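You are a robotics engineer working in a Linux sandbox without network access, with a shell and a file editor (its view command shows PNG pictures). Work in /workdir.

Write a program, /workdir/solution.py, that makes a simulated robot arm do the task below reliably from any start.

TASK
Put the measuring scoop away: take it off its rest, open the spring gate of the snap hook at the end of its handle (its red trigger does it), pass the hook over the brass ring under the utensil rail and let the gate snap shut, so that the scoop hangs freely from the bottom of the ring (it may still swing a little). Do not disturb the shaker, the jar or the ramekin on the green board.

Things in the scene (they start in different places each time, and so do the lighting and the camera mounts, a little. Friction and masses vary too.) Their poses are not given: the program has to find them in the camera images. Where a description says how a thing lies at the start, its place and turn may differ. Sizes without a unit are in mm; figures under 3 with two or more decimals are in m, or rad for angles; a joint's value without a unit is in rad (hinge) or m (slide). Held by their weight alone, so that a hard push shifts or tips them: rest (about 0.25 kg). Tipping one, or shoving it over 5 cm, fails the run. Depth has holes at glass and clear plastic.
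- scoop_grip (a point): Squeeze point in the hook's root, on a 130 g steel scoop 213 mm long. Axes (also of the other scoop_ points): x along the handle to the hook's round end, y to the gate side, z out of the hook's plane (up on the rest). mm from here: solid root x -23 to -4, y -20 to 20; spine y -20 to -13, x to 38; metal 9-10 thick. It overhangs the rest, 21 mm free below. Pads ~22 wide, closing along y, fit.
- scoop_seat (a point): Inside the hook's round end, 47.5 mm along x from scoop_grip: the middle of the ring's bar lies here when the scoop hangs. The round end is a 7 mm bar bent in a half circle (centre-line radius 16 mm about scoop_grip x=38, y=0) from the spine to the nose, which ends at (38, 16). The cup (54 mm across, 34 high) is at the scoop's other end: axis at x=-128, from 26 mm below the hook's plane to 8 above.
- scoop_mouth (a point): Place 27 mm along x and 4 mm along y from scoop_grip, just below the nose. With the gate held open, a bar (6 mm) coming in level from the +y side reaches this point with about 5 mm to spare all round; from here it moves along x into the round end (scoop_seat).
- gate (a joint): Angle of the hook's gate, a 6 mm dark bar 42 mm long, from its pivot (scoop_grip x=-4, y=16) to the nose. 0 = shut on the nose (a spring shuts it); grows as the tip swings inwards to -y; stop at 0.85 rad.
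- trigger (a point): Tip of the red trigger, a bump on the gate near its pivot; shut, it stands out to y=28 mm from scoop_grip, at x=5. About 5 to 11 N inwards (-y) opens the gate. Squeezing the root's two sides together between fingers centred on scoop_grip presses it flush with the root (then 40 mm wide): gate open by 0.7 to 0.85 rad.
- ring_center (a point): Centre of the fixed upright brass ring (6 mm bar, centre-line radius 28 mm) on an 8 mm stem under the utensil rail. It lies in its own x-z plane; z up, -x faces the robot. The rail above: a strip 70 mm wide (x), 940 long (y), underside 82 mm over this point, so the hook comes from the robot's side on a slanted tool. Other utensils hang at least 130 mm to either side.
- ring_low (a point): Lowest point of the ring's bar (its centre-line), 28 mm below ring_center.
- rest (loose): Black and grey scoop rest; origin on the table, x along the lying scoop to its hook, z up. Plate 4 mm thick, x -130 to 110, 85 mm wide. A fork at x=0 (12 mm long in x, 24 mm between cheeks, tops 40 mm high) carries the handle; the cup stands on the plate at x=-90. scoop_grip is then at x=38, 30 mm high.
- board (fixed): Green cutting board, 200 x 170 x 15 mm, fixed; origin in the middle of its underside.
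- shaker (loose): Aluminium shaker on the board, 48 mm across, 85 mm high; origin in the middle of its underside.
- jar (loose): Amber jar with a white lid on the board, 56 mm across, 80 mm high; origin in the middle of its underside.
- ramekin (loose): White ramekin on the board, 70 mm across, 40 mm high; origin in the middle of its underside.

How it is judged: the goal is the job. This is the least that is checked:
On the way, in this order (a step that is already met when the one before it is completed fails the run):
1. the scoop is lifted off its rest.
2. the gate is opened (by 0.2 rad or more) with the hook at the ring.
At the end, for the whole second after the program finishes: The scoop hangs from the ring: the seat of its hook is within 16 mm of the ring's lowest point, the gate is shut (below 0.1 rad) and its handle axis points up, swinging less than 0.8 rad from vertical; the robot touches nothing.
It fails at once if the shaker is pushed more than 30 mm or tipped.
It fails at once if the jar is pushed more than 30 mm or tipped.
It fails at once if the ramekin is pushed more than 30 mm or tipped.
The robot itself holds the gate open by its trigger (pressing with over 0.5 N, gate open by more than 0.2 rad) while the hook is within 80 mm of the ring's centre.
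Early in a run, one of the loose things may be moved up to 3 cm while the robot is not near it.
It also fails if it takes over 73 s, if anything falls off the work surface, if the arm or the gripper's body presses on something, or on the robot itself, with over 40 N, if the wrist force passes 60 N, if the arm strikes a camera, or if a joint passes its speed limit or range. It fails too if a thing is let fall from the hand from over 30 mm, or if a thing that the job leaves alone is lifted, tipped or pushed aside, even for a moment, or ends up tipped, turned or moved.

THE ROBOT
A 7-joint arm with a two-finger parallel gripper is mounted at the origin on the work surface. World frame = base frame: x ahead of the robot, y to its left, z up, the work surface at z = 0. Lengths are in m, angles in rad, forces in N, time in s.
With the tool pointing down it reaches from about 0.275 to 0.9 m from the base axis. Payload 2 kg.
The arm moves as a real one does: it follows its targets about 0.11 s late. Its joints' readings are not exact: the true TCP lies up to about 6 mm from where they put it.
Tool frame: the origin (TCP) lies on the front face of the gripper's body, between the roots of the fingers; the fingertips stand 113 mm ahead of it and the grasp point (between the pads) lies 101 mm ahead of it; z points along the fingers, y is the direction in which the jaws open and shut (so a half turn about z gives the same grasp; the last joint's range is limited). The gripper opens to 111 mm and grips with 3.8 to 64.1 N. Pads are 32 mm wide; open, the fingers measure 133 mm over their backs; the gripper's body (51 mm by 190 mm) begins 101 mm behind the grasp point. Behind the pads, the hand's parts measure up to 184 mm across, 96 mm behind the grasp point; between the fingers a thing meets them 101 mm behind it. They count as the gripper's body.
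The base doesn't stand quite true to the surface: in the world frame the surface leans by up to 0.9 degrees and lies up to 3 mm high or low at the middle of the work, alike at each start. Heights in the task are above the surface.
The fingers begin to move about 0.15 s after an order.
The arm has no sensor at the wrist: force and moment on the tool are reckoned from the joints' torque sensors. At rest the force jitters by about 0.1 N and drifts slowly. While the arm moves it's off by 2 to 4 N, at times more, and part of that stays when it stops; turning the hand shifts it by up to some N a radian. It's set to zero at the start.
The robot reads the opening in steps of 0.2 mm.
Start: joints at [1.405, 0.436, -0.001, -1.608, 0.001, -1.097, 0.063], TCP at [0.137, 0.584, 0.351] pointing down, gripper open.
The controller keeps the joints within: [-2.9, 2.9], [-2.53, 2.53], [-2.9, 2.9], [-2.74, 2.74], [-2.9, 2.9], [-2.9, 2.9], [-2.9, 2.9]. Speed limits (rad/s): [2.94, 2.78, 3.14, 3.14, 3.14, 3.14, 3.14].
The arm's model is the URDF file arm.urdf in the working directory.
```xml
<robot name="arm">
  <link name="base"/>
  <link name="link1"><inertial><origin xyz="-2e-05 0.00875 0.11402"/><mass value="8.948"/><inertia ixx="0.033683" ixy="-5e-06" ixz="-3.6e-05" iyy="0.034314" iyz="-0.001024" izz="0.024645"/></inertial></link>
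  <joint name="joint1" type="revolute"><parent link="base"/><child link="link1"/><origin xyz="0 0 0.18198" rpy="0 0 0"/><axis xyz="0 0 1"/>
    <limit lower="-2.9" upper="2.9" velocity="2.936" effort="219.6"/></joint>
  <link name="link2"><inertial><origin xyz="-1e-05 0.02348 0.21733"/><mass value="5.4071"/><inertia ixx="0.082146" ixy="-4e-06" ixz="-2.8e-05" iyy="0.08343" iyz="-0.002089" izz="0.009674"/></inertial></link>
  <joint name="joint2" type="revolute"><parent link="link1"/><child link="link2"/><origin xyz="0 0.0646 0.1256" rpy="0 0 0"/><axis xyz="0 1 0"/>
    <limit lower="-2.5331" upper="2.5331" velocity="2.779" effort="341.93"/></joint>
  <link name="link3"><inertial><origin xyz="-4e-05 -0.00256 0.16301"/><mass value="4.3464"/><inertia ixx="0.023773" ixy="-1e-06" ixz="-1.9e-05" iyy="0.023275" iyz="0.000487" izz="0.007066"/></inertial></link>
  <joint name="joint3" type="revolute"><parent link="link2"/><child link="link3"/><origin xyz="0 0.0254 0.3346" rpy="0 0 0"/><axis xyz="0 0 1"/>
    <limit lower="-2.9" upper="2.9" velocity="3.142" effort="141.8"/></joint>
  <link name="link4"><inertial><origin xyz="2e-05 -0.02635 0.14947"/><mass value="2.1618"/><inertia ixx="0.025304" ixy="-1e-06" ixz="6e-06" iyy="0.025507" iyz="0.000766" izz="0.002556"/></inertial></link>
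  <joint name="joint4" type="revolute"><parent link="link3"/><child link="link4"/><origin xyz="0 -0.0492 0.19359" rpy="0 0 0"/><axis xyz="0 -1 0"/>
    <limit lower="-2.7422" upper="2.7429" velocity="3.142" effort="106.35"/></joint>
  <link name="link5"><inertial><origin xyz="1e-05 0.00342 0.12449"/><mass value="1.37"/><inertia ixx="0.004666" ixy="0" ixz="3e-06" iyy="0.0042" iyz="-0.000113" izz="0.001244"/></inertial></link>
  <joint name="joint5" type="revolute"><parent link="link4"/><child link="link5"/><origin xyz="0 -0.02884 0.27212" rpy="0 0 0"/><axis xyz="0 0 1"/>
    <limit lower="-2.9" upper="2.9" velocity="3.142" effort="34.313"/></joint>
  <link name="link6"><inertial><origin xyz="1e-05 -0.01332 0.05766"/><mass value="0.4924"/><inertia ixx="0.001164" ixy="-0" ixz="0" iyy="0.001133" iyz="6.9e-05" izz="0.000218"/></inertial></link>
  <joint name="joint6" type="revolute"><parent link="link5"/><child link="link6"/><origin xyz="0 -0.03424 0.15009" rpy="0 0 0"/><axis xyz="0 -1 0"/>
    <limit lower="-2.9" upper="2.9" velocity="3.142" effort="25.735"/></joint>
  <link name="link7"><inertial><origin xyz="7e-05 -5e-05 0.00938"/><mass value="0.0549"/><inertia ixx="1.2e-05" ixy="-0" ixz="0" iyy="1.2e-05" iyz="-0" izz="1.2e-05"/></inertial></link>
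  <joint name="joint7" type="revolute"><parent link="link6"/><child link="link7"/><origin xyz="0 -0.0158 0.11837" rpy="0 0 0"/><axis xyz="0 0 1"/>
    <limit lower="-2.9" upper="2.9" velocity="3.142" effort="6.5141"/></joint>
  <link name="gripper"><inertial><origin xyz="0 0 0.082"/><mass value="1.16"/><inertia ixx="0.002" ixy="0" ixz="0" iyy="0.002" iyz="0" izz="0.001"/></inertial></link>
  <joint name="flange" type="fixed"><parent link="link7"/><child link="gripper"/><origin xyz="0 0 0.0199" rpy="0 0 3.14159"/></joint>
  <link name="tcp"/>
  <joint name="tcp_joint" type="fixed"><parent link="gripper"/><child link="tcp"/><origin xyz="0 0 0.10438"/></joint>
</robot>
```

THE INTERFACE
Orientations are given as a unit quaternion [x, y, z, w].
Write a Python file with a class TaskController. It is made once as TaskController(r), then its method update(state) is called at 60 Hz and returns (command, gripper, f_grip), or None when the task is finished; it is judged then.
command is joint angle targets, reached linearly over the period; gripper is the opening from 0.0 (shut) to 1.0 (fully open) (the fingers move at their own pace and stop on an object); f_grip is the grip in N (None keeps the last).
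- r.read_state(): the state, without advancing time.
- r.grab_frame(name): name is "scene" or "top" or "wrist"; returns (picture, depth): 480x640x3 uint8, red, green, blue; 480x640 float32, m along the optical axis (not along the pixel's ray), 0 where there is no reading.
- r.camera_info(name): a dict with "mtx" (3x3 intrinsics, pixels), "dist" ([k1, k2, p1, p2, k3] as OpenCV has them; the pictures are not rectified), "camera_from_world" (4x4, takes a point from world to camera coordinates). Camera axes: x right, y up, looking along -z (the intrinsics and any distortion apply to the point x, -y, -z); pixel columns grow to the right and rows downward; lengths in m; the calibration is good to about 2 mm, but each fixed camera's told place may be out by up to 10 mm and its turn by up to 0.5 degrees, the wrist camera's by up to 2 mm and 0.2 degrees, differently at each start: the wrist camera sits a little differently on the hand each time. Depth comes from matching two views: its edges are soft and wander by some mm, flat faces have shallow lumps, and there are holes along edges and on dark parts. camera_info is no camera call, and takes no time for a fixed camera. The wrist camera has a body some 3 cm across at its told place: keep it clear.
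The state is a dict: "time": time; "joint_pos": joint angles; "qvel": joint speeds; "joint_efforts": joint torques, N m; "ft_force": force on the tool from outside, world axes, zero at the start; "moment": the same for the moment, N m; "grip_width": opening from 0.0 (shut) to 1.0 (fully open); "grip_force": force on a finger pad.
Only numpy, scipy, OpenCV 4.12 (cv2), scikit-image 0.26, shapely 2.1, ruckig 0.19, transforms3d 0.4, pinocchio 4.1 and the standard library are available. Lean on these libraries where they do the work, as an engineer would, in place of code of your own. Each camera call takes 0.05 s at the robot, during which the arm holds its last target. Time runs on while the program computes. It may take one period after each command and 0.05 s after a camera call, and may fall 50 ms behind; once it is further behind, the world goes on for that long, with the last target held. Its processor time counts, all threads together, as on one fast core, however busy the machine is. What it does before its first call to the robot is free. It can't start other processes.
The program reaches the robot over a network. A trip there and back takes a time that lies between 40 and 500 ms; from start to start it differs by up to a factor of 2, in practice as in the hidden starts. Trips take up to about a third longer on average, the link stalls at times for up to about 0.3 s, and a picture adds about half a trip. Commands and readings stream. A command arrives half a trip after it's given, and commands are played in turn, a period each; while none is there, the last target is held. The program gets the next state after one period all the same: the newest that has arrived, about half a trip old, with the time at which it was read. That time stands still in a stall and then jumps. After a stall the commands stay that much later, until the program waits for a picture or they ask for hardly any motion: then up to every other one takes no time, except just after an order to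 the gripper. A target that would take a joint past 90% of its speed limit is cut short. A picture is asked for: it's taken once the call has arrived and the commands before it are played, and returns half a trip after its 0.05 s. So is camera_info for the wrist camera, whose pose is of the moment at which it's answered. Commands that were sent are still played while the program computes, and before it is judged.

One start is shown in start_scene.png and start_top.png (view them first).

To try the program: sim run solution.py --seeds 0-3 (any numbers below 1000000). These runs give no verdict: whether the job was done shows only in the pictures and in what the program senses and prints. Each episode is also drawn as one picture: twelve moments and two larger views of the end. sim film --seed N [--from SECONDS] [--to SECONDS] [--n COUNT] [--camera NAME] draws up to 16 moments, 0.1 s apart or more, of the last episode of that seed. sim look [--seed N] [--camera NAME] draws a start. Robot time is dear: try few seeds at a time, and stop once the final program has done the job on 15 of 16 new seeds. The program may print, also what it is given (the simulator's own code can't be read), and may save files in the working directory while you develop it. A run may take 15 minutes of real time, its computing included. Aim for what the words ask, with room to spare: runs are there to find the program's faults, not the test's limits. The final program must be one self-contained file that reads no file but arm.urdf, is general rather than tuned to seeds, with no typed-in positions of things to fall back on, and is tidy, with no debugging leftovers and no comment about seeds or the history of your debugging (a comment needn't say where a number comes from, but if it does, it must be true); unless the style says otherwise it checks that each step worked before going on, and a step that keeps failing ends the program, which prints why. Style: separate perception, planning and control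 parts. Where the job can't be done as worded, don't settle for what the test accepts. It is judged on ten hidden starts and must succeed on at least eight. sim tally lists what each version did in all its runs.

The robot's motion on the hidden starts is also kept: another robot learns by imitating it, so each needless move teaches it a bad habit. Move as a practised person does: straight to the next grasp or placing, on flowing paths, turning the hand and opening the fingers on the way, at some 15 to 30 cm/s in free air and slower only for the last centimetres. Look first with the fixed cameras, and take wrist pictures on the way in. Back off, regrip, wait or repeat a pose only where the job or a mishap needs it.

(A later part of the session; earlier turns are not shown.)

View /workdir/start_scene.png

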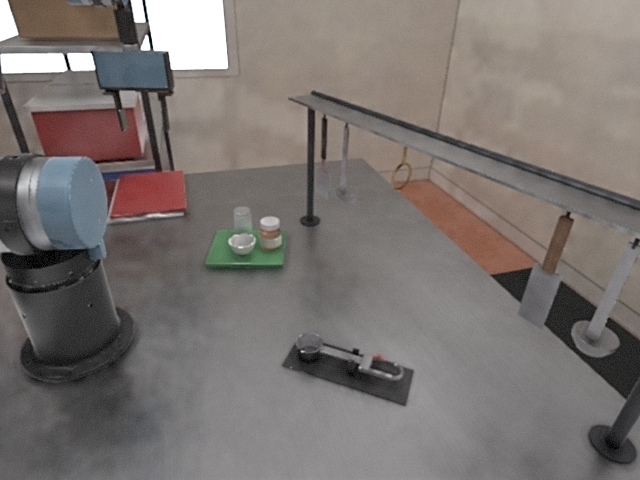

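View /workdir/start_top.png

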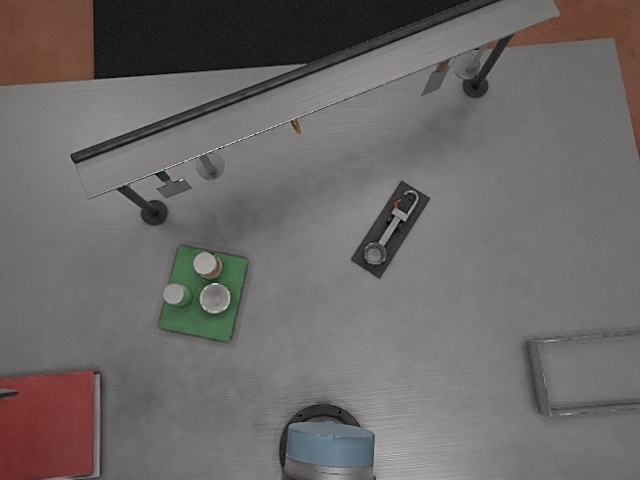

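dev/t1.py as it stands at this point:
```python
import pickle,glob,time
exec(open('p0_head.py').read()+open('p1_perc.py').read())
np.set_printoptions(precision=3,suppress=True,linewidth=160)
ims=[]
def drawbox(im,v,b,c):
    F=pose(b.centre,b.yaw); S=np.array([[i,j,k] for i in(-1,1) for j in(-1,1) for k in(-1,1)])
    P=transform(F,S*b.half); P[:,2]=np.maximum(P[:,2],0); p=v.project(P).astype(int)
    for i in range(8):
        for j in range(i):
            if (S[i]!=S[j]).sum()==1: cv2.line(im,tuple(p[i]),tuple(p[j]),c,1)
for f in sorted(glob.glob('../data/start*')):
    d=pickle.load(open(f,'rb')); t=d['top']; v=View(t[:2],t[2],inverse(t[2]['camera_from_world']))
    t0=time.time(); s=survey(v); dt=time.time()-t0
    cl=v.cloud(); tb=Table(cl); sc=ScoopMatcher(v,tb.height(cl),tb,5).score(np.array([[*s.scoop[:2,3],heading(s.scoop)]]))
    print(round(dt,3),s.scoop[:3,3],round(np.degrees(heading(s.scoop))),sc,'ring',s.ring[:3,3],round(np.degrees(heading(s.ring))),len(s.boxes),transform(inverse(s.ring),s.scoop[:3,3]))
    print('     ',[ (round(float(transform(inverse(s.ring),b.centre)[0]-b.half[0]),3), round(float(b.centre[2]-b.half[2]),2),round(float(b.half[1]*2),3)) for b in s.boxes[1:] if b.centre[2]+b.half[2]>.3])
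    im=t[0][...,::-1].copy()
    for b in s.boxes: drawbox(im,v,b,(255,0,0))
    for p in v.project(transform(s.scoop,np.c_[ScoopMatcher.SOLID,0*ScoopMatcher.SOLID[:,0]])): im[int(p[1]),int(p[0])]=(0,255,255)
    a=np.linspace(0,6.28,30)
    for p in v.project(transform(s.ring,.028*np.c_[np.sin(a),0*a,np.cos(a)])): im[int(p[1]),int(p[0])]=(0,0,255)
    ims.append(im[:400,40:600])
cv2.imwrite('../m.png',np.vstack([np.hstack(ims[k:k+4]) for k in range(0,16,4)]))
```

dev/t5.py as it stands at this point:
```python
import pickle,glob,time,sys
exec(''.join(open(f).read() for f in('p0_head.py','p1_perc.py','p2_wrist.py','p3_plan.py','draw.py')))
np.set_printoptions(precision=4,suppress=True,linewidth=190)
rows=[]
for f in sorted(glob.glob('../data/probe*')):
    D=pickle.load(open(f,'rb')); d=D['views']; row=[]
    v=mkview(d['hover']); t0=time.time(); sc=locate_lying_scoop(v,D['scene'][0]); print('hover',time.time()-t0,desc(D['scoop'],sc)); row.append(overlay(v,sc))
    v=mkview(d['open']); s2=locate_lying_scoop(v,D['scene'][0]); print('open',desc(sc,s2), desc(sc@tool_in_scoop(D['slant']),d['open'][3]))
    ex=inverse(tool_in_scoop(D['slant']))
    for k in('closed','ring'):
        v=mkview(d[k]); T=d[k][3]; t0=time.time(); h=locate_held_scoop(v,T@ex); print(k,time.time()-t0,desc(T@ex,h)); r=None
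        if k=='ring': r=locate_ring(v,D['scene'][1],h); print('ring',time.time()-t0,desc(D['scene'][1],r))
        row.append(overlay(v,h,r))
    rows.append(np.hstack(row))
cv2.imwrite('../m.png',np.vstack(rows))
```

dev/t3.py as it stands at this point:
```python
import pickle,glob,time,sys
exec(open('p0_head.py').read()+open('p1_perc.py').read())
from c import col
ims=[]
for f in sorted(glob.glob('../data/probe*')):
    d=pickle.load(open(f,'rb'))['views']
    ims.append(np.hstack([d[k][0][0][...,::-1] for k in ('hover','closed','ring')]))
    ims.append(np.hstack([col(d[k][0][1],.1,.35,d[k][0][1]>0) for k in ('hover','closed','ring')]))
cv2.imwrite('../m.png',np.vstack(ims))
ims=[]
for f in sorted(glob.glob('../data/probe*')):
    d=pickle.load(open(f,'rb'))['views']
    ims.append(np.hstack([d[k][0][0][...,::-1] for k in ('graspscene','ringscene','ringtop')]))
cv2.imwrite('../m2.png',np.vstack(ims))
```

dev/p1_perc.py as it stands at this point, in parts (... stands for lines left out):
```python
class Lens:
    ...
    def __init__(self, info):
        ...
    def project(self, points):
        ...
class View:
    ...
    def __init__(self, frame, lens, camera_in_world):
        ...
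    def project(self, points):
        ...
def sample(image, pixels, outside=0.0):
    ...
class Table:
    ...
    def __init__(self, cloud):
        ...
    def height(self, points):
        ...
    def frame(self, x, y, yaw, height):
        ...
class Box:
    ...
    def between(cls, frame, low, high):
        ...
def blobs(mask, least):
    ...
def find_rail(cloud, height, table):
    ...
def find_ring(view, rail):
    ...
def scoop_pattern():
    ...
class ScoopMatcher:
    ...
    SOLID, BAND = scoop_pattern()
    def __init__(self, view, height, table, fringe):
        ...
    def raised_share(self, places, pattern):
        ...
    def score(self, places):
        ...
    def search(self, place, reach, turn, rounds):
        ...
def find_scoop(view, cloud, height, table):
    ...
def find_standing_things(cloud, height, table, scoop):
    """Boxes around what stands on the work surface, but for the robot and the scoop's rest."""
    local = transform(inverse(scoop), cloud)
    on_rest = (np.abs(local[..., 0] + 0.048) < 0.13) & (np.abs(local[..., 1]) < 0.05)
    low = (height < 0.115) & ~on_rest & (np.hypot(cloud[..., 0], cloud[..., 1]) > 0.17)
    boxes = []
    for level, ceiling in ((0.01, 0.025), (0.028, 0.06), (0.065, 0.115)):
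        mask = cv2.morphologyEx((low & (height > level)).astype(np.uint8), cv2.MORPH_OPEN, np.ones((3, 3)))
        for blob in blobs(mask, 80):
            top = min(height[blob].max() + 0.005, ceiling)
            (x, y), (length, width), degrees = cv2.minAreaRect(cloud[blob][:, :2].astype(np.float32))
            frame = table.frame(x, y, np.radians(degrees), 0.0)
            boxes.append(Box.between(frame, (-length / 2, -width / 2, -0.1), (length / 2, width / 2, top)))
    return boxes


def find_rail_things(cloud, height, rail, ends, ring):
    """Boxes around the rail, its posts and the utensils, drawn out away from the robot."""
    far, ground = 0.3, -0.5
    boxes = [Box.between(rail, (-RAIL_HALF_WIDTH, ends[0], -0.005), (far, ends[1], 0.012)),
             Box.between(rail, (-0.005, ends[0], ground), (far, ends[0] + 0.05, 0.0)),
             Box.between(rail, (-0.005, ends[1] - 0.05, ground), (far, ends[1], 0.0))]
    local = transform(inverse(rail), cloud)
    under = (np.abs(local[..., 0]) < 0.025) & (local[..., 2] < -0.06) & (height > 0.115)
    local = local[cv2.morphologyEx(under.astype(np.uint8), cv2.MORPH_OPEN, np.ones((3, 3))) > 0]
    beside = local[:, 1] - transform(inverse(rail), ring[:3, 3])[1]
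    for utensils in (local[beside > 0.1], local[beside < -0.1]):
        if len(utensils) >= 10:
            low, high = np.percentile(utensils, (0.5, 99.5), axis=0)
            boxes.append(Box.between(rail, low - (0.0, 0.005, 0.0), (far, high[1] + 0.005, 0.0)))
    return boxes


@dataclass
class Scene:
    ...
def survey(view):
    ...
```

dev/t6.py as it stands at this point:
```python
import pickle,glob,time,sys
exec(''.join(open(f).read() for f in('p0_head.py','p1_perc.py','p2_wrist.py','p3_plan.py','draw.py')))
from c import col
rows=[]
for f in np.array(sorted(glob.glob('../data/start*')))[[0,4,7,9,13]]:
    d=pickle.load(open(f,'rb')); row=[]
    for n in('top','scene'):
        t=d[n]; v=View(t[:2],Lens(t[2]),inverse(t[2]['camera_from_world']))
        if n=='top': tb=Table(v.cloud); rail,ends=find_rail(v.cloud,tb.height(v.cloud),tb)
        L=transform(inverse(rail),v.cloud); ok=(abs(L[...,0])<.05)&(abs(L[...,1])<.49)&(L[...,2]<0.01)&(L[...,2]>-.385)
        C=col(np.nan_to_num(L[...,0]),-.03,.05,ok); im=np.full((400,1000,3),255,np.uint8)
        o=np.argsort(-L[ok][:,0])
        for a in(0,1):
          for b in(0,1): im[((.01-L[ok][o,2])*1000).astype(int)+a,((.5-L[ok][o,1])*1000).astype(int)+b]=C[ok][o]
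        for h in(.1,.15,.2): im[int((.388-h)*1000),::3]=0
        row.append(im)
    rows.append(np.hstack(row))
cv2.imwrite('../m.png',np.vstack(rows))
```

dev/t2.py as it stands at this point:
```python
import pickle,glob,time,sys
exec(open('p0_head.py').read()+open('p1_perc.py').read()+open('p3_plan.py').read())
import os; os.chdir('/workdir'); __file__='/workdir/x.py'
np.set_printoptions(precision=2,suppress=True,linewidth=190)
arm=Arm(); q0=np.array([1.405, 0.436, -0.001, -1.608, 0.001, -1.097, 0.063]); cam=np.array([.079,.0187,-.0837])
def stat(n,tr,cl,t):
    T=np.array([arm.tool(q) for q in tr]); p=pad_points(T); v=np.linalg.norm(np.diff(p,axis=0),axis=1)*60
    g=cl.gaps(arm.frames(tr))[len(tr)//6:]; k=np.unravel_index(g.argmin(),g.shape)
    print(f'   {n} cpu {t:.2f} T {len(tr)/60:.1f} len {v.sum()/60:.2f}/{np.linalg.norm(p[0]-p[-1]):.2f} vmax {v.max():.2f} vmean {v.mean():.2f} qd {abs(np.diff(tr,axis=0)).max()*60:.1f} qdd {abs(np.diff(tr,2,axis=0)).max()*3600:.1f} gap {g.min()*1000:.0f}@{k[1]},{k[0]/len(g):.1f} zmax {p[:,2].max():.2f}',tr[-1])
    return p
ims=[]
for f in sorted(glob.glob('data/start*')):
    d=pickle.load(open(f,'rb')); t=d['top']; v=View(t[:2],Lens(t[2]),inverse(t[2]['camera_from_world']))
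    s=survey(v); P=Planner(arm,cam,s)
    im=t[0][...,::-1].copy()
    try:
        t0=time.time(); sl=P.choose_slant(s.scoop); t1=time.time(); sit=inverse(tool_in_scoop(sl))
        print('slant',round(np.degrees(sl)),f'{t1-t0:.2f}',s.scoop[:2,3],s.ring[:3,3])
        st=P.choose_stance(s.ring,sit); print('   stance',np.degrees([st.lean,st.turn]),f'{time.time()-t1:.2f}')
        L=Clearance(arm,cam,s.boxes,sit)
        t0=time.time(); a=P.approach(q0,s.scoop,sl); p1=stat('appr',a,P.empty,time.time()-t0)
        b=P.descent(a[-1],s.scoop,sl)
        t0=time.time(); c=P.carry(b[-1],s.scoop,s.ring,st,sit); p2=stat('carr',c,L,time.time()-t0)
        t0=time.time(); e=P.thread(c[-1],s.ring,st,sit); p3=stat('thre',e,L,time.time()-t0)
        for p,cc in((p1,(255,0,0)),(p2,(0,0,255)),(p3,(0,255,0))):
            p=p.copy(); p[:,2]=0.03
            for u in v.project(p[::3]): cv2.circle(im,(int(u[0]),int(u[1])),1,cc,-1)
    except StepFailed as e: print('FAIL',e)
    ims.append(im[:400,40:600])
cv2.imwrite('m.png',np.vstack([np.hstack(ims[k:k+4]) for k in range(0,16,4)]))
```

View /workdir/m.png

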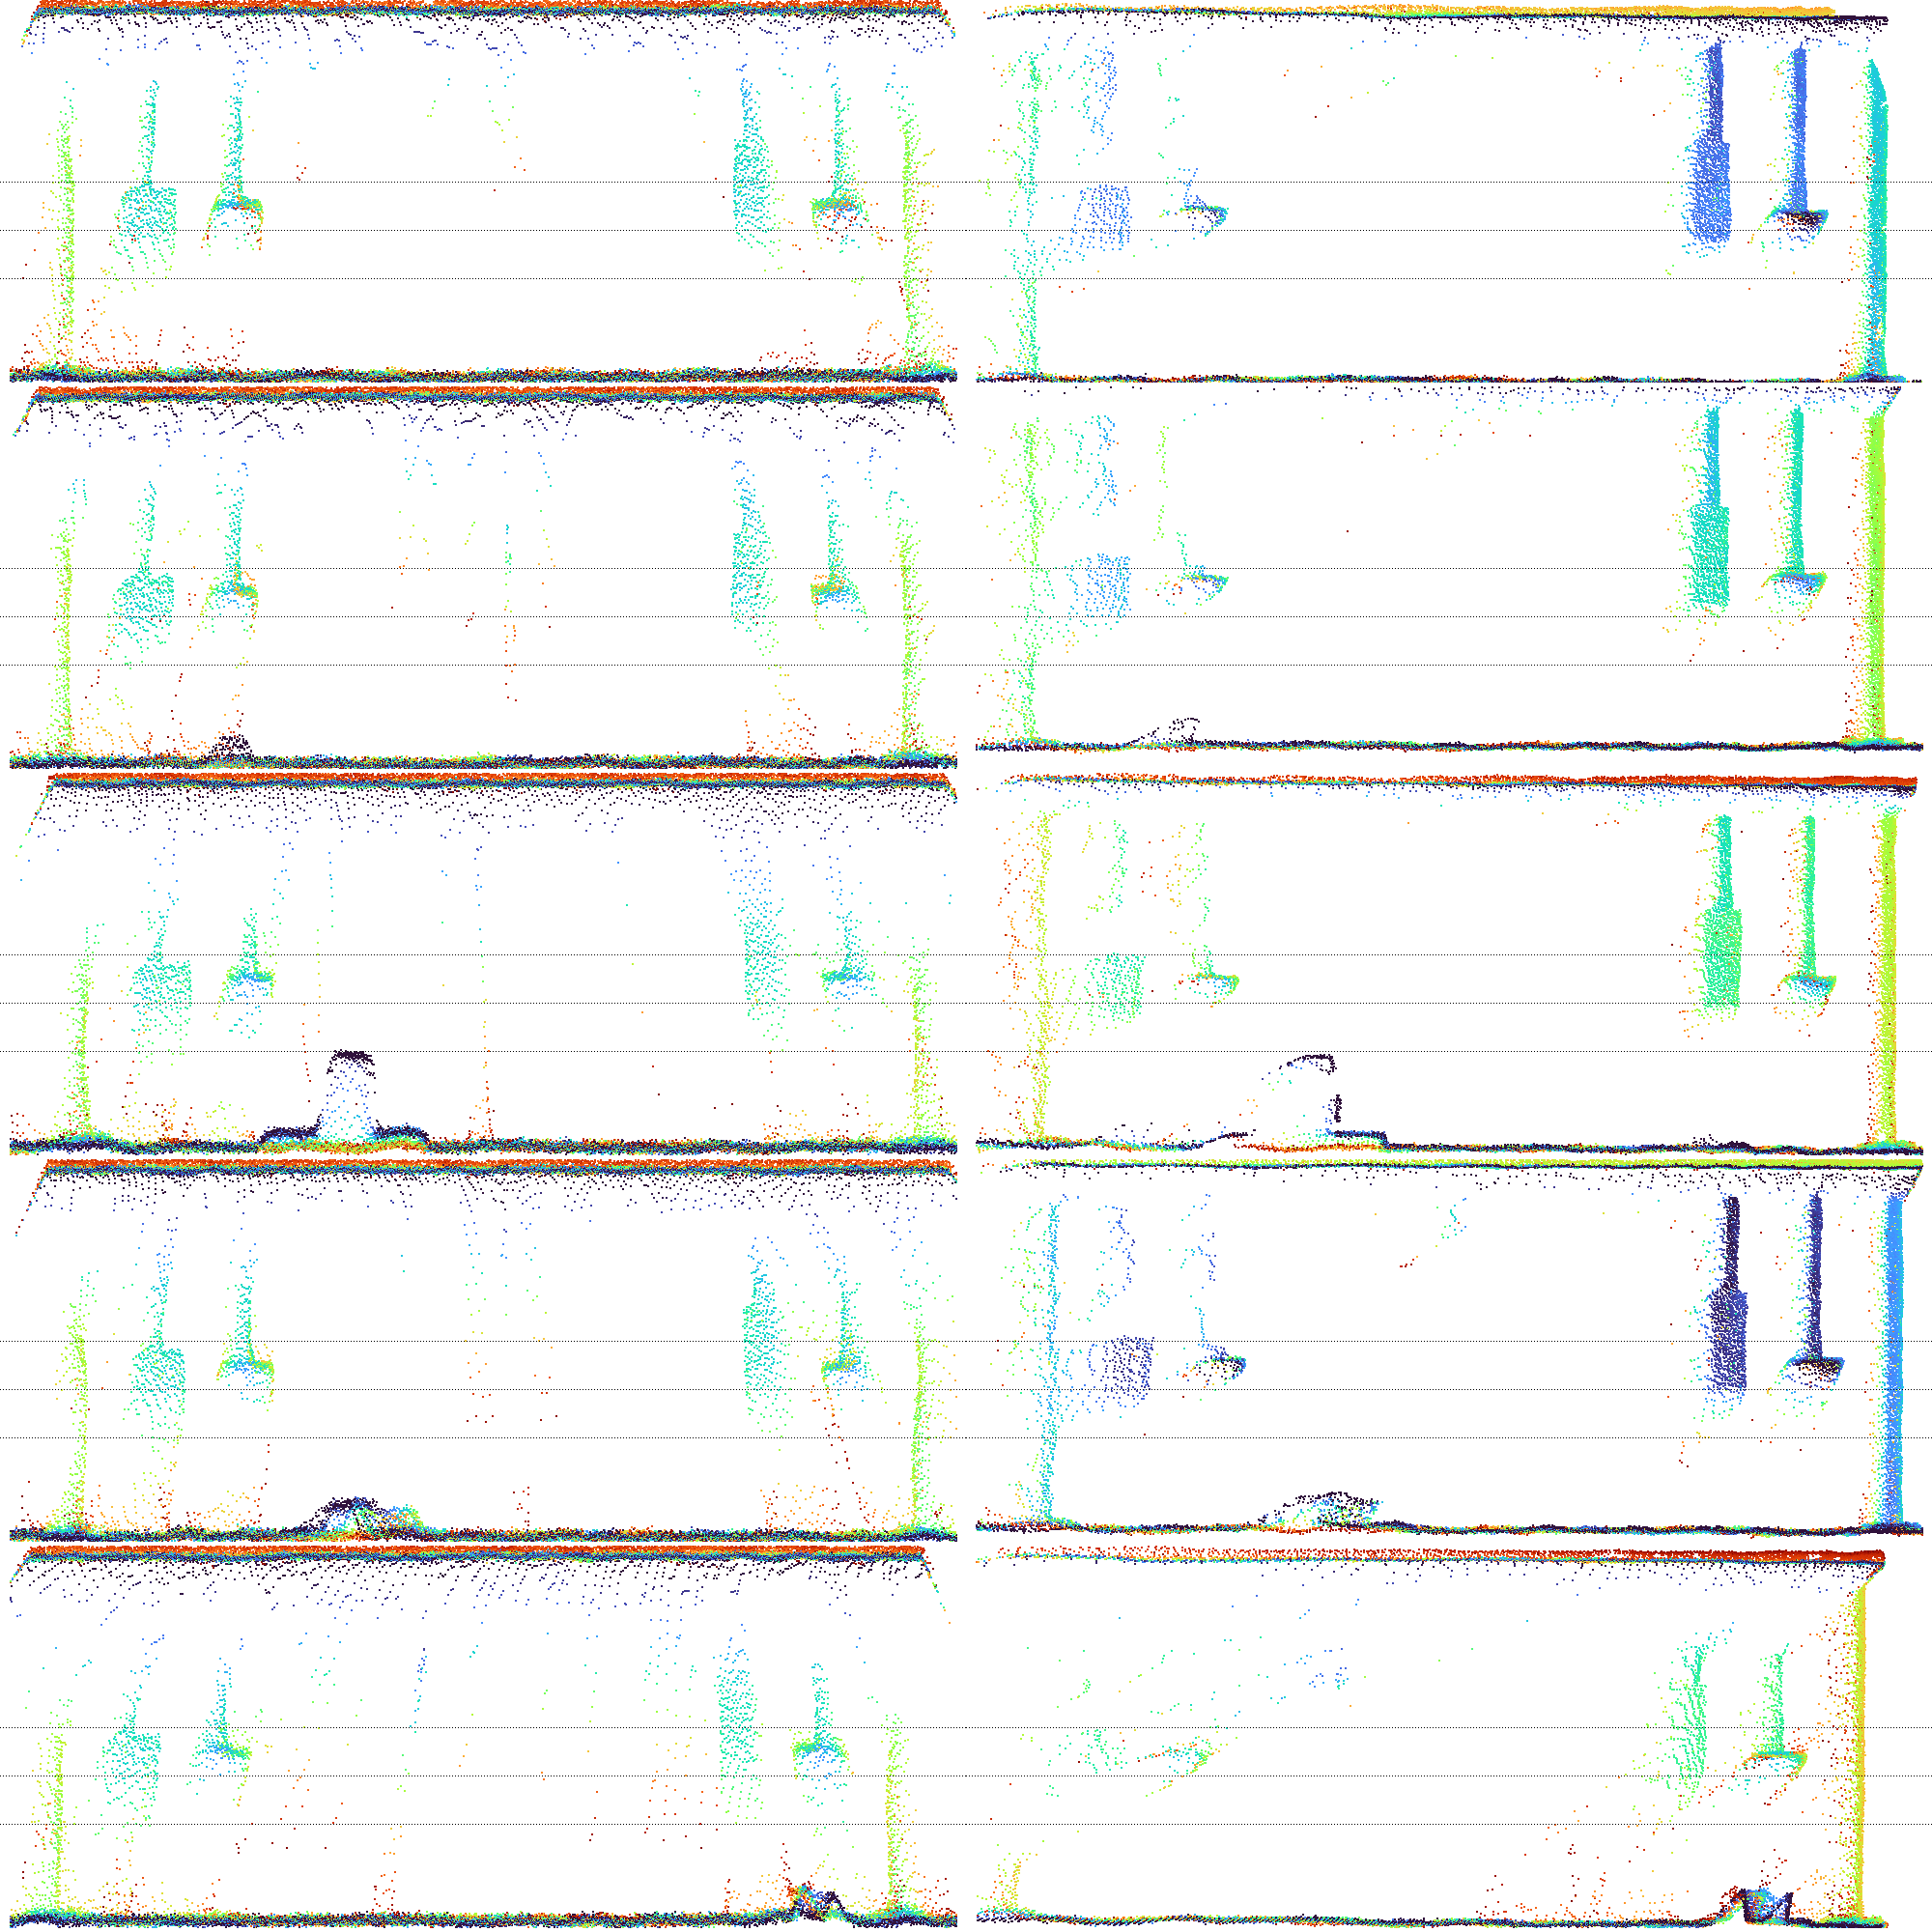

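```bash
cd /workdir/dev; cat > t7.py <<'E'
import pickle,glob,time,sys
exec(''.join(open(f).read() for f in('p0_head.py','p1_perc.py','p2_wrist.py','p3_plan.py','draw.py')))
np.set_printoptions(precision=4,suppress=True,linewidth=190)
for f in sorted(glob.glob('../data/probe*')):
    D=pickle.load(open(f,'rb')); d=D['views']
    v=mkview(d['ring']); h=locate_held_scoop(v,d['ring'][3]@inverse(tool_in_scoop(D['slant']))); r=locate_ring(v,D['scene'][1],h)
    L=transform(inverse(r),v.cloud).reshape(-1,3); s=(abs(L[:,2]-.082)<.006)&(abs(L[:,0])<.1); print('rail underside x',np.percentile(L[s,0],[.5,99.5]),np.median(L[s,2]))
    L=transform(inverse(r),mkview(d['hover']).cloud).reshape(-1,3); L=L[(L[:,2]>-.18)&(abs(L[:,0])<.04)]
    for y in np.arange(-.5,.5,.02):
        s=abs(L[:,1]-y)<.01
        if s.sum()>50: print(round(y,2),s.sum(),np.percentile(L[s,0],1).round(3),(np.percentile(L[s,2],1)+.293).round(3))
E
python3 t7.py
python3 - <<'E'
s=open('p1_perc.py').read()
a=s.index("    beside = local[:, 1]"); b=s.index("    return boxes\n\n\n@dataclass\nclass Scene")
s=s[:a]+'''    beside_ring = np.abs(local[:, 1] - transform(inverse(rail), ring[:3, 3])[1]) > 0.1
    local = local[beside_ring & (local[:, 1] > ends[0] + 0.06) & (local[:, 1] < ends[1] - 0.06)]
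    local = local[np.argsort(local[:, 1])]
    for utensil in np.split(local, np.flatnonzero(np.diff(local[:, 1]) > 0.008) + 1):
        if len(utensil) >= 15:
            low, high = np.percentile(utensil, (3, 97), axis=0)
            boxes.append(Box.between(rail, low - 0.006, (far, high[1] + 0.006, 0.0)))
'''+s[b:]
open('p1_perc.py','w').write(s)
E
python3 - <<'E'
s=open('t1.py').read().replace("View(t[:2],t[2],","View(t[:2],Lens(t[2]),").replace("v.cloud()","v.cloud").replace("for b in s.boxes[1:]","for b in s.boxes[3:]")
open('t1.py','w').write(s)
E
python3 t1.py | grep -v ring
```

```text
    dbg held 0.95 0.0
    dbg ring 0.582
rail underside x [-0.0303  0.0676] 0.08218405394443826
0.34 866 -0.016 0.122
0.36 1843 -0.016 0.119
    dbg held 0.929 0.0
    dbg ring 0.934
rail underside x [-0.0272  0.0543] 0.0818760656693982
-0.4 313 0.008 0.114
-0.38 9930 0.005 0.114
-0.34 330 -0.001 0.135
-0.32 5989 -0.017 0.161
-0.3 6946 -0.019 0.156
-0.28 2992 -0.015 0.15
-0.24 1937 -0.005 0.143
-0.22 4445 -0.005 0.134
-0.2 602 -0.005 0.117
      [(-0.02, 0.14, 0.062), (-0.017, 0.13, 0.054), (-0.018, 0.14, 0.064), (-0.014, 0.12, 0.066)]
      [(-0.02, 0.13, 0.063), (-0.02, 0.13, 0.054), (-0.021, 0.13, 0.062), (-0.018, 0.13, 0.065)]
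      [(-0.021, 0.15, 0.061), (-0.021, 0.13, 0.048), (-0.019, 0.14, 0.059), (-0.017, 0.11, 0.064)]
      [(-0.021, 0.14, 0.06), (-0.018, 0.13, 0.051), (-0.019, 0.15, 0.058), (-0.018, 0.12, 0.07)]
      [(-0.019, 0.15, 0.06), (-0.017, 0.13, 0.051), (-0.018, 0.14, 0.064), (-0.013, 0.12, 0.071)]
      [(-0.019, 0.14, 0.055), (-0.015, 0.12, 0.057), (-0.019, 0.14, 0.066), (-0.015, 0.12, 0.07)]
      [(-0.02, 0.14, 0.058), (-0.016, 0.13, 0.05), (-0.017, 0.14, 0.063), (-0.015, 0.12, 0.07)]
      [(-0.021, 0.15, 0.062), (-0.022, 0.13, 0.057), (-0.02, 0.13, 0.062), (-0.013, 0.11, 0.067)]
      [(-0.016, 0.15, 0.065), (-0.018, 0.13, 0.052), (-0.017, 0.14, 0.064), (-0.019, 0.12, 0.072)]
      [(-0.02, 0.15, 0.057), (-0.016, 0.12, 0.054), (-0.019, 0.15, 0.063), (-0.018, 0.12, 0.062)]
      [(-0.019, 0.14, 0.065), (-0.02, 0.13, 0.051), (-0.018, 0.14, 0.059), (-0.018, 0.12, 0.071)]
      [(-0.022, 0.14, 0.056), (-0.021, 0.13, 0.047), (-0.02, 0.13, 0.059), (-0.015, 0.11, 0.063)]
      [(-0.022, 0.13, 0.065), (-0.021, 0.13, 0.045), (-0.023, 0.15, 0.057), (-0.011, 0.12, 0.058)]
      [(-0.02, 0.14, 0.061), (-0.017, 0.12, 0.05), (-0.021, 0.14, 0.063), (-0.017, 0.11, 0.067)]
      [(-0.019, 0.14, 0.069), (-0.018, 0.13, 0.057), (-0.017, 0.15, 0.06), (-0.015, 0.12, 0.062)]
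      [(-0.02, 0.14, 0.063), (-0.017, 0.13, 0.053), (-0.018, 0.14, 0.061), (-0.014, 0.12, 0.065)]
```

```bash
cd /workdir/dev; cat > t8.py <<'E'
import pickle,glob,time,sys
exec(''.join(open(f).read() for f in('p0_head.py','p1_perc.py','p2_wrist.py','p3_plan.py','draw.py')))
os.chdir('/workdir'); __file__='/workdir/x.py'
np.set_printoptions(precision=1,suppress=True,linewidth=190)
arm=Arm()
for f in sorted(glob.glob('data/run*'))[:2]:
    D=pickle.load(open(f,'rb')); S=D['log']
    t=np.array([s[0]['time'] for s in S]); qm=np.array([s[0]['joint_pos'] for s in S]); qc=np.array([s[1] for s in S])
    Tm=np.array([arm.tool(q) for q in qm]); pm=pad_points(Tm); pc=np.array([pad_points(arm.tool(q)) for q in qc])
    print([ (n,round(st['time'],2)) for n,_,st in D['frames']])
    for k in range(200,len(S),6):
        C=np.array([np.linspace(pc[i],pc[i+1],20) for i in range(max(0,k-40),min(k+1,len(pc)-1))]).reshape(-1,3); j=np.argmin(np.linalg.norm(C-pm[k],axis=1))
        print(k,round(t[k],2),'v',round(np.linalg.norm(pc[k]-pc[k-1])*60,3),'off',Tm[k,:3,:3].T@(pm[k]-C[j])*1000,'dq',(qm[k]-qc[k])*1000 if np.all(qc[k]==qc[k-3]) else '','F',S[k][0]['ft_force'],round(S[k][0]['grip_width']*111,1),round(S[k][0]['grip_force'],1))
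E
python3 t8.py
```

```text
[('top', 0.23), ('wrist', 4.71), ('wrist', 9.45), ('wrist', 11.58), ('wrist', 13.47)]
200 4.06 v 0.131 off [-1.2  0.2 -0.5] dq  F [ 3.4 -2.2 -1.1] 80.0 0.0
206 4.16 v 0.05 off [-1.2  0.4 -0.6] dq  F [ 3.9 -2.8 -0.9] 80.0 0.0
212 4.27 v 0.004 off [-1.6  0.7 -0.9] dq  F [ 4.4 -5.3 -1.6] 80.0 0.0
218 4.33 v 0.0 off [-2.1  1.2 -1.1] dq [ 23.2 -28.5   3.5   3.8 -19.  -55.1   5.9] F [ 3.  -5.3 -1.4] 80.0 0.0
224 4.92 v 0.01 off [ 0.  -1.2 -0. ] dq  F [ 3.5 -4.8 -0.5] 80.0 0.0
230 5.03 v 0.051 off [ 0.  -1.1 -0. ] dq  F [ 3.3 -4.7 -0.8] 80.0 0.0
236 5.12 v 0.102 off [-0.  -0.9 -0. ] dq  F [ 3.2 -4.9 -0.6] 80.0 0.0
242 5.22 v 0.137 off [ 0.2 -0.5  0. ] dq  F [ 3.  -5.1 -0. ] 80.0 0.0
248 5.32 v 0.136 off [1.  0.1 0.3] dq  F [ 4.  -4.9 -0.5] 80.0 0.0
254 5.41 v 0.112 off [1.2 0.4 0.4] dq  F [ 4.2 -4.8  0.7] 80.0 0.0
260 5.52 v 0.084 off [0.6 0.5 0.2] dq  F [ 4.4 -5.6  0. ] 80.0 0.0
266 5.62 v 0.052 off [-0.4  0.5 -0. ] dq  F [ 2.7 -4.6 -0.6] 80.0 0.0
272 5.72 v 0.026 off [-0.9  0.5 -0.1] dq  F [ 5.4 -5.4 -0.3] 80.0 0.0
278 5.82 v 0.009 off [-1.1  0.5  0. ] dq  F [ 3.2 -3.7 -1.3] 80.0 0.0
284 5.92 v 0.001 off [-0.9  0.2 -0. ] dq  F [ 4.4 -5.8 -1. ] 80.0 0.0
290 6.02 v 0.0 off [-0.5  0.1 -0. ] dq [-0.2 -4.2 -0.3  1.5 -0.  -7.2  0. ] F [ 3.8 -4.  -1.1] 80.0 0.0
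296 6.11 v 0.0 off [-0.1  0.2  0. ] dq [-0.2 -1.6 -0.2  0.7 -0.  -2.7 -0. ] F [ 3.9 -3.7 -1.5] 80.0 0.0
302 6.22 v 0.0 off [0.2 0.2 0. ] dq [-0.2 -0.9 -0.2  0.3 -0.  -0.5 -0. ] F [ 4.4 -4.1 -1.4] 80.0 0.0
308 6.32 v 0.0 off [0.3 0.2 0. ] dq [-0.2 -0.9 -0.1  0.2 -0.  -0.1 -0. ] F [ 4.3 -4.1 -1.4] 79.0 0.0
314 6.42 v 0.0 off [0.3 0.2 0. ] dq [-0.2 -0.9 -0.1  0.1 -0.  -0.  -0. ] F [ 4.3 -4.  -1.4] 57.7 0.0
320 6.6 v 0.001 off [ 0.3  0.1 -0.2] dq  F [ 4.5 -4.1  3. ] 39.3 54.7
326 6.69 v 0.017 off [ 0.3  0.1 -0. ] dq  F [ 4.7 -3.9  3.8] 39.3 54.7
332 6.77 v 0.052 off [ 0.3  0.1 -0. ] dq  F [ 4.9 -3.9  4.5] 39.3 54.7
338 6.86 v 0.099 off [0.3 0.1 0. ] dq  F [ 4.7 -3.8  4.8] 39.3 54.7
344 6.98 v 0.169 off [ 0.3  0.1 -0. ] dq  F [ 4.8 -3.8  4.9] 39.3 54.7
350 7.09 v 0.229 off [-1.  -0.4  0. ] dq  F [ 3.8 -3.7 -2.8] 39.3 54.7
356 7.18 v 0.256 off [-2.3 -0.8  0. ] dq  F [ 4.  -3.8 -3.3] 39.3 54.7
362 7.3 v 0.263 off [-0.5 -1.   0.1] dq  F [ 4.5 -6.7 -4. ] 39.3 54.6
368 7.38 v 0.246 off [ 0.9 -0.1  0.2] dq  F [ 5.  -5.7 -3.1] 39.3 54.6
374 7.5 v 0.185 off [0.7 0.5 0. ] dq  F [ 4.9 -3.7 -1.2] 39.3 54.6
380 7.59 v 0.137 off [1.1 0.6 0.1] dq  F [ 4.3 -3.8 -2.1] 39.3 54.6
386 7.69 v 0.123 off [1.6 1.1 0.4] dq  F [ 4.2 -3.6 -0.5] 39.3 54.6
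392 7.79 v 0.119 off [1.2 2.  0.1] dq  F [ 3.4 -2.6  0.4] 39.3 54.6
398 7.89 v 0.122 off [ 0.7  2.  -2.8] dq  F [ 3.4 -2.8  0.7] 39.3 54.6
404 7.98 v 0.137 off [ 1.   1.2 -3.7] dq  F [ 2.8 -3.9  0.7] 39.3 54.6
410 8.08 v 0.155 off [ 1.1  0.9 -3.3] dq  F [ 3.3 -2.6  0.8] 39.3 54.6
416 8.19 v 0.166 off [ 1.   1.  -2.5] dq  F [ 2.8 -4.4  1.1] 39.3 54.6
422 8.28 v 0.17 off [ 1.   1.2 -2. ] dq  F [ 2.  -3.9  2.4] 39.3 54.6
428 8.4 v 0.166 off [ 1.5  1.7 -1.6] dq  F [ 1.  -2.9  1.9] 39.3 54.6
434 8.5 v 0.169 off [ 2.3  2.5 -1.4] dq  F [ 2.3 -3.6  2.4] 39.3 54.6
440 8.57 v 0.181 off [ 2.4  2.5 -1.2] dq  F [ 1.  -4.9  2.3] 39.3 54.6
446 8.69 v 0.161 off [ 2.1  1.6 -1.1] dq  F [ 0.9 -4.4  3.1] 39.3 54.6
452 8.78 v 0.104 off [ 1.2  0.7 -1.2] dq  F [ 0.8 -4.8  3.8] 39.3 54.6
458 8.89 v 0.047 off [ 0.5  0.2 -0.8] dq  F [-0.2 -4.2  3.2] 39.3 54.6
464 9.0 v 0.009 off [-0.9 -0.9 -0.2] dq  F [-0.8 -5.   4.2] 39.3 54.6
470 9.08 v 0.0 off [-2.6 -2.2  0.1] dq  F [-1.3 -4.8  3.6] 39.3 54.6
476 9.63 v 0.002 off [ 1.2 -0.  -0.1] dq  F [-0.8 -5.2  3.3] 39.3 54.6
482 9.75 v 0.021 off [ 1.3 -0.1 -0. ] dq  F [-0.8 -5.8  3.4] 39.3 54.6
488 9.85 v 0.055 off [ 1.1 -0.1  0. ] dq  F [-0.5 -5.7  3.9] 39.3 54.6
494 9.93 v 0.082 off [ 0.6 -0.1  0. ] dq  F [-0.6 -6.   4.4] 39.3 54.6
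500 10.01 v 0.084 off [ 0.4 -0.1 -0. ] dq  F [-1.3 -6.4  4.1] 39.3 54.6
506 10.13 v 0.069 off [ 0.4 -0.1 -0. ] dq  F [ 0.2 -5.3  4.8] 39.3 54.6
512 10.24 v 0.056 off [-0.4  0.   0.2] dq  F [-1.  -5.9  3.6] 39.3 54.6
518 10.35 v 0.051 off [-0.8  0.1  0.2] dq  F [-1.8 -6.3  4.3] 39.3 54.6
524 10.45 v 0.05 off [-1.3  0.1 -0.2] dq  F [-1.1 -4.1  3.3] 39.3 54.6
530 10.54 v 0.05 off [-0.5  0.  -0.3] dq  F [-1.7 -5.   3.9] 39.3 54.6
536 10.63 v 0.05 off [ 0.1  0.  -0.3] dq  F [-0.8 -5.8  4.4] 39.3 54.6
542 10.74 v 0.047 off [ 0.2 -0.  -0.1] dq  F [-1.2 -5.2  4.7] 39.3 54.6
548 10.85 v 0.036 off [ 0.8 -0.3  0.1] dq  F [-1.5 -4.9  5.4] 39.3 54.6
554 10.93 v 0.021 off [ 1.  -1.   0.2] dq  F [-1.6 -4.8  4. ] 39.3 54.6
560 11.03 v 0.007 off [ 0.1 -0.8  0.1] dq  F [-1.  -4.9  3.4] 39.3 54.6
566 11.15 v 0.0 off [-0.  -0.4 -0.3] dq  F [-2.  -5.7  3.1] 39.3 54.6
572 11.23 v 0.0 off [-0.  -0.3 -0.4] dq [ 1.5 -5.6 -0.7 -1.8 -0.1 -6.  -4.1] F [-2.  -5.6  2.7] 39.3 54.6
578 11.74 v 0.0 off [-0.3  0.1 -0. ] dq [-0.   0.5 -0.1 -0.   0.  -0.  -0. ] F [-2.4 -5.5  2.8] 39.3 54.6
584 11.85 v 0.0 off [-0.3  0.1 -0. ] dq [-0.   0.5 -0.1 -0.   0.  -0.  -0. ] F [-2.4 -5.5  2.9] 39.3 54.6
590 11.94 v 0.0 off [-0.3  0.1 -0. ] dq [-0.   0.5 -0.1 -0.   0.  -0.  -0. ] F [-2.3 -5.4  2.7] 39.3 54.6
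596 12.05 v 0.0 off [-0.1  0.1 -0. ] dq [-0.   0.2 -0.1  0.   0.  -0.   0.1] F [-2.2 -5.5  2.7] 40.9 10.4
602 12.15 v 0.0 off [-0. -0. -0.] dq [ 0.   0.   0.1  0.   0.  -0.   0.1] F [-2.  -5.8  2.7] 44.2 4.7
608 12.23 v 0.0 off [ 0.2 -0.3  0. ] dq [ 0.  -0.1  0.3  0.3 -0.1  0.6  0.1] F [-1.6 -2.9  2. ] 47.7 1.2
614 12.32 v 0.006 off [ 0.6 -0.3  0.4] dq  F [-3.4 -5.3  5.1] 52.1 0.0
620 12.42 v 0.035 off [ 0.6 -0.3  0.5] dq  F [-2.7 -4.6  4.7] 69.5 0.0
626 12.55 v 0.074 off [ 0.6 -0.3  0.5] dq  F [-2.4 -4.8  4.9] 88.6 0.0
632 12.62 v 0.095 off [ 0.7 -0.3  0.5] dq  F [-2.5 -4.8  4.9] 89.6 0.0
638 12.75 v 0.089 off [-1.   0.3 -0.8] dq  F [-1.2 -4.3  5.3] 90.0 0.0
644 12.84 v 0.055 off [-3.   1.2 -1.7] dq  F [ 0.  -5.6  4.9] 90.0 0.0
650 12.95 v 0.015 off [-2.5  1.  -0.6] dq  F [ 0.2 -6.8  5.4] 90.0 0.0
656 13.04 v 0.0 off [ 0.6 -0.1  0. ] dq  F [ 0.3 -5.9  5.6] 90.0 0.0
[('top', 0.17), ('wrist', 5.03), ('wrist', 9.67), ('wrist', 11.87), ('wrist', 13.57)]
200 3.93 v 0.271 off [ 3.  -0.6 -0.6] dq  F [ 0.7  0.9 -1.3] 80.0 0.0
206 4.02 v 0.271 off [ 3.2 -0.6 -0.5] dq  F [-0.5  1.3  0.4] 80.0 0.0
212 4.12 v 0.264 off [ 3.3 -0.9 -0.4] dq  F [-1.7  1.4 -1.8] 80.0 0.0
218 4.22 v 0.212 off [ 3.3 -1.  -0.2] dq  F [-1.5  1.1  1.3] 80.0 0.0
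224 4.33 v 0.131 off [ 3.1 -0.8 -0.1] dq  F [-1.7  1.9 -0.1] 80.0 0.0
230 4.43 v 0.05 off [ 2.3 -0.6 -0.2] dq  F [-0.3  1.3 -0.7] 80.0 0.0
236 4.53 v 0.004 off [ 2.  -0.5 -0.1] dq  F [-1.6  1.7 -2.2] 80.0 0.0
242 4.62 v 0.0 off [ 0.8 -0.2 -0.1] dq [ 85.2 -71.4 -44.  -43.3   2.6 -85.9   1.3] F [-1.1  1.4 -1.8] 80.0 0.0
248 5.23 v 0.01 off [ 1.4 -2.2  0.1] dq  F [-0.6  2.6 -1.1] 80.0 0.0
254 5.35 v 0.053 off [ 1.4 -1.5  0. ] dq  F [-0.9  2.1 -1.4] 80.0 0.0
260 5.44 v 0.102 off [ 1.2 -0.8  0. ] dq  F [-1.1  2.2 -1.4] 80.0 0.0
266 5.55 v 0.134 off [ 1.2 -0.3  0.2] dq  F [-1.2  1.9 -1.3] 80.0 0.0
272 5.65 v 0.128 off [1.  0.7 0.4] dq  F [-0.3  0.9 -0.8] 80.0 0.0
278 5.75 v 0.102 off [0.9 0.5 0.2] dq  F [ 0.4  1.8 -1.2] 80.0 0.0
284 5.85 v 0.07 off [ 0.2 -0.6 -0.1] dq  F [-1.2  2.7 -1.2] 80.0 0.0
290 5.95 v 0.039 off [-0.7 -1.4 -0.1] dq  F [-0.5  1.8 -0.3] 80.0 0.0
296 6.05 v 0.017 off [-1.  -1.3 -0. ] dq  F [-0.3  2.8 -0.2] 80.0 0.0
302 6.15 v 0.004 off [-0.6 -0.8  0. ] dq  F [-0.8  1.9 -0.9] 80.0 0.0
308 6.25 v 0.0 off [-0.1 -0.4  0. ] dq  F [-1.4 -0.1 -0.7] 80.0 0.0
314 6.33 v 0.0 off [ 0.1 -0.3 -0. ] dq [ 0.2 -1.1  0.2 -1.8 -0.   1.  -0. ] F [-2.2  0.3 -0.4] 80.0 0.0
320 6.46 v 0.0 off [ 0.3 -0.2  0. ] dq [ 0.2 -0.8  0.1 -0.6 -0.   0.2 -0. ] F [-2.5  0.4 -0.9] 80.0 0.0
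326 6.55 v 0.0 off [ 0.3 -0.1  0. ] dq [ 0.2 -0.8  0.1 -0.5  0.   0.1 -0. ] F [-2.6  0.4 -1.1] 79.0 0.0
332 6.65 v 0.0 off [ 0.3 -0.1  0. ] dq [ 0.2 -0.7  0.  -0.3  0.   0.  -0. ] F [-2.2  0.6 -0.9] 57.7 0.0
338 6.89 v 0.002 off [0.  0.1 0. ] dq  F [-2.4  1.   0.6] 39.5 54.8
344 6.97 v 0.022 off [-0.   0.1 -0. ] dq  F [-2.4  1.   0.6] 39.5 54.8
350 7.09 v 0.059 off [-0.   0.1 -0. ] dq  F [-2.3  1.1  0.6] 39.5 54.8
356 7.19 v 0.111 off [-0.   0.1 -0. ] dq  F [-1.5  0.8  0.8] 39.5 54.8
362 7.29 v 0.189 off [-0.4  0.1 -0.6] dq  F [-1.5  1.6 -2.6] 39.5 54.8
368 7.38 v 0.225 off [-0.8  0.2 -1.2] dq  F [-1.5  1.9 -2.8] 39.5 54.8
374 7.5 v 0.235 off [-1.7  1.  -1.1] dq  F [ 0.9 -0.1 -3.4] 39.5 54.8
380 7.59 v 0.242 off [-0.1  2.5 -1.5] dq  F [-0.8 -0.5 -2.8] 39.5 54.8
386 7.68 v 0.249 off [ 1.3  2.5 -1.9] dq  F [ 0.5  1.7 -1.8] 39.5 54.8
392 7.78 v 0.25 off [ 1.7  1.9 -1.6] dq  F [-0.5  2.4 -1.8] 39.5 54.8
398 7.88 v 0.152 off [ 1.4  1.8 -1.6] dq  F [ 0.8  0.6 -0.6] 39.5 54.8
404 7.98 v 0.131 off [ 0.9  2.4 -2.3] dq  F [-0.8  0.3 -0.2] 39.5 54.8
410 8.08 v 0.145 off [ 3.4  4.6 -4. ] dq  F [-2.7  1.7 -0.9] 39.5 54.8
416 8.19 v 0.177 off [ 3.9  7.6 -1.2] dq  F [-1.2  0.4 -0.2] 39.5 54.8
422 8.3 v 0.202 off [0.4 3.1 0. ] dq  F [-0.5  1.7 -1.5] 39.5 54.8
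428 8.39 v 0.206 off [0.4 0.2 0.8] dq  F [-0.3  0.7 -1. ] 39.5 54.8
434 8.5 v 0.203 off [ 0.9 -2.5  0.7] dq  F [-1.4  1.3 -2.8] 39.5 54.8
440 8.58 v 0.2 off [ 1.1 -3.8  0.6] dq  F [-0.9  1.6 -3. ] 39.5 54.8
446 8.69 v 0.184 off [ 0.9 -3.5  0.3] dq  F [-1.3  1.6 -1.6] 39.5 54.8
452 8.79 v 0.164 off [ 0.5 -2.1  0.2] dq  F [-0.1  1.3 -0.3] 39.5 54.8
458 8.89 v 0.142 off [ 0.2 -1.   0.4] dq  F [-0.   0.1 -2.7] 39.5 54.8
464 8.99 v 0.103 off [ 0.  -0.1  0.3] dq  F [-0.3  0.8 -1.4] 39.5 54.8
470 9.08 v 0.059 off [0.1 0.6 0.5] dq  F [-0.9  1.8 -2.3] 39.5 54.8
476 9.2 v 0.019 off [0.2 1.2 0.5] dq  F [-0.4  0.5 -1.7] 39.5 54.8
482 9.28 v 0.001 off [0.4 1.3 0.6] dq  F [-0.3  1.6 -2.6] 39.5 54.8
488 9.39 v 0.0 off [0.5 1.8 0.7] dq [  5.   -0.9  -7.4  -4.2   4.5 -18.1 -20.6] F [-0.1  1.6 -3.4] 39.5 54.8
494 9.84 v 0.009 off [0.6 0.  0.2] dq  F [ 0.3  0.9 -3.5] 39.5 54.8
500 9.94 v 0.038 off [ 0.3 -0.1  0.1] dq  F [ 0.2  0.9 -3.7] 39.5 54.8
506 10.02 v 0.073 off [ 0.1 -0.1  0. ] dq  F [ 0.2  0.9 -3.5] 39.5 54.8
512 10.13 v 0.102 off [-0.4  0.2 -0.1] dq  F [ 0.3  0.5 -2.4] 39.5 54.8
518 10.25 v 0.105 off [-2.   0.9 -0.4] dq  F [-0.4  0.2 -2.9] 39.5 54.8
524 10.34 v 0.087 off [-1.9  0.7 -0.3] dq  F [-1.1  0.8 -2.9] 39.5 54.8
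530 10.44 v 0.069 off [-0.8  0.3 -0.3] dq  F [-1.3  0.8 -3.3] 39.5 54.8
536 10.52 v 0.056 off [-0.8  0.1 -0.5] dq  F [-0.8  1.  -3.3] 39.5 54.8
542 10.64 v 0.051 off [-0.4  0.1 -0.9] dq  F [ 0.4  1.3 -3. ] 39.5 54.8
548 10.75 v 0.05 off [ 0.   0.  -0.5] dq  F [ 0.4  0.9 -1.6] 39.5 54.8
554 10.84 v 0.05 off [ 0.1  0.  -0.1] dq  F [-0.   1.  -1.9] 39.5 54.8
560 10.94 v 0.05 off [-0.1  0.   0. ] dq  F [ 0.1  0.4 -2.4] 39.5 54.8
566 11.05 v 0.05 off [-0.   0.  -0.1] dq  F [ 0.7  1.2 -3.1] 39.5 54.8
572 11.14 v 0.044 off [ 0.3 -0.3  0.1] dq  F [ 0.8  1.6 -2.6] 39.5 54.8
578 11.24 v 0.031 off [ 0.6 -0.9  0.3] dq  F [ 0.5  1.6 -3.6] 39.5 54.8
584 11.35 v 0.016 off [ 0.1 -0.2  0.2] dq  F [ 0.3  1.  -3.6] 39.5 54.8
590 11.44 v 0.004 off [-0.   0.1  0. ] dq  F [ 0.1  0.8 -2.7] 39.5 54.8
596 11.54 v 0.0 off [ 0.   0.  -0.1] dq  F [ 0.4  0.8 -1. ] 39.5 54.8
602 11.96 v 0.0 off [-0.2  0.3 -0. ] dq [-0.3  0.5 -0.1 -0.1  0.  -0.1 -0.1] F [ 0.9  1.2 -1.2] 39.5 54.8
608 12.06 v 0.0 off [-0.2  0.3 -0. ] dq [-0.3  0.5 -0.1 -0.1  0.  -0.1 -0.1] F [ 0.6  1.3 -1.1] 39.5 54.8
614 12.16 v 0.0 off [-0.2  0.2 -0. ] dq [-0.3  0.5 -0.  -0.   0.  -0.  -0. ] F [ 0.7  1.2 -1.1] 39.5 54.8
620 12.25 v 0.0 off [-0.2  0.2 -0. ] dq [-0.3  0.5 -0.  -0.   0.1 -0.  -0.1] F [ 0.6  1.  -1.3] 40.0 18.3
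626 12.36 v 0.0 off [-0.2  0.2 -0. ] dq [-0.3  0.5 -0.  -0.   0.   0.   0. ] F [ 0.5  1.1 -1.2] 44.2 5.8
632 12.45 v 0.0 off [-0.1  0.2 -0. ] dq [-0.3  0.4 -0.  -0.   0.1  0.4  0. ] F [ 0.6  0.7 -0.3] 48.4 0.0
638 12.57 v 0.006 off [0.3 0.1 0.1] dq  F [ 0.6  0.7 -0.4] 57.8 0.0
644 12.65 v 0.035 off [0.4 0.1 0.1] dq  F [ 0.5  0.8 -0.3] 78.3 0.0
650 12.76 v 0.072 off [0.4 0.  0.1] dq  F [ 0.6  0.4 -0.4] 88.8 0.0
656 12.86 v 0.09 off [-0.6  0.2 -0.2] dq  F [ 1.9  0.5 -1.4] 89.8 0.0
662 12.96 v 0.082 off [-2.2  1.5 -1.2] dq  F [ 0.1  0.6 -2.4] 90.0 0.0
668 13.04 v 0.047 off [-2.3  2.3 -1.1] dq  F [-0.1  0.9 -0.7] 90.0 0.0
674 13.16 v 0.011 off [-0.7  0.5 -0.1] dq  F [-0.5  1.4 -1. ] 90.0 0.0
680 13.25 v 0.0 off [ 1.  -1.9 -0.2] dq  F [-0.2  2.5 -1.6] 90.0 0.0
```

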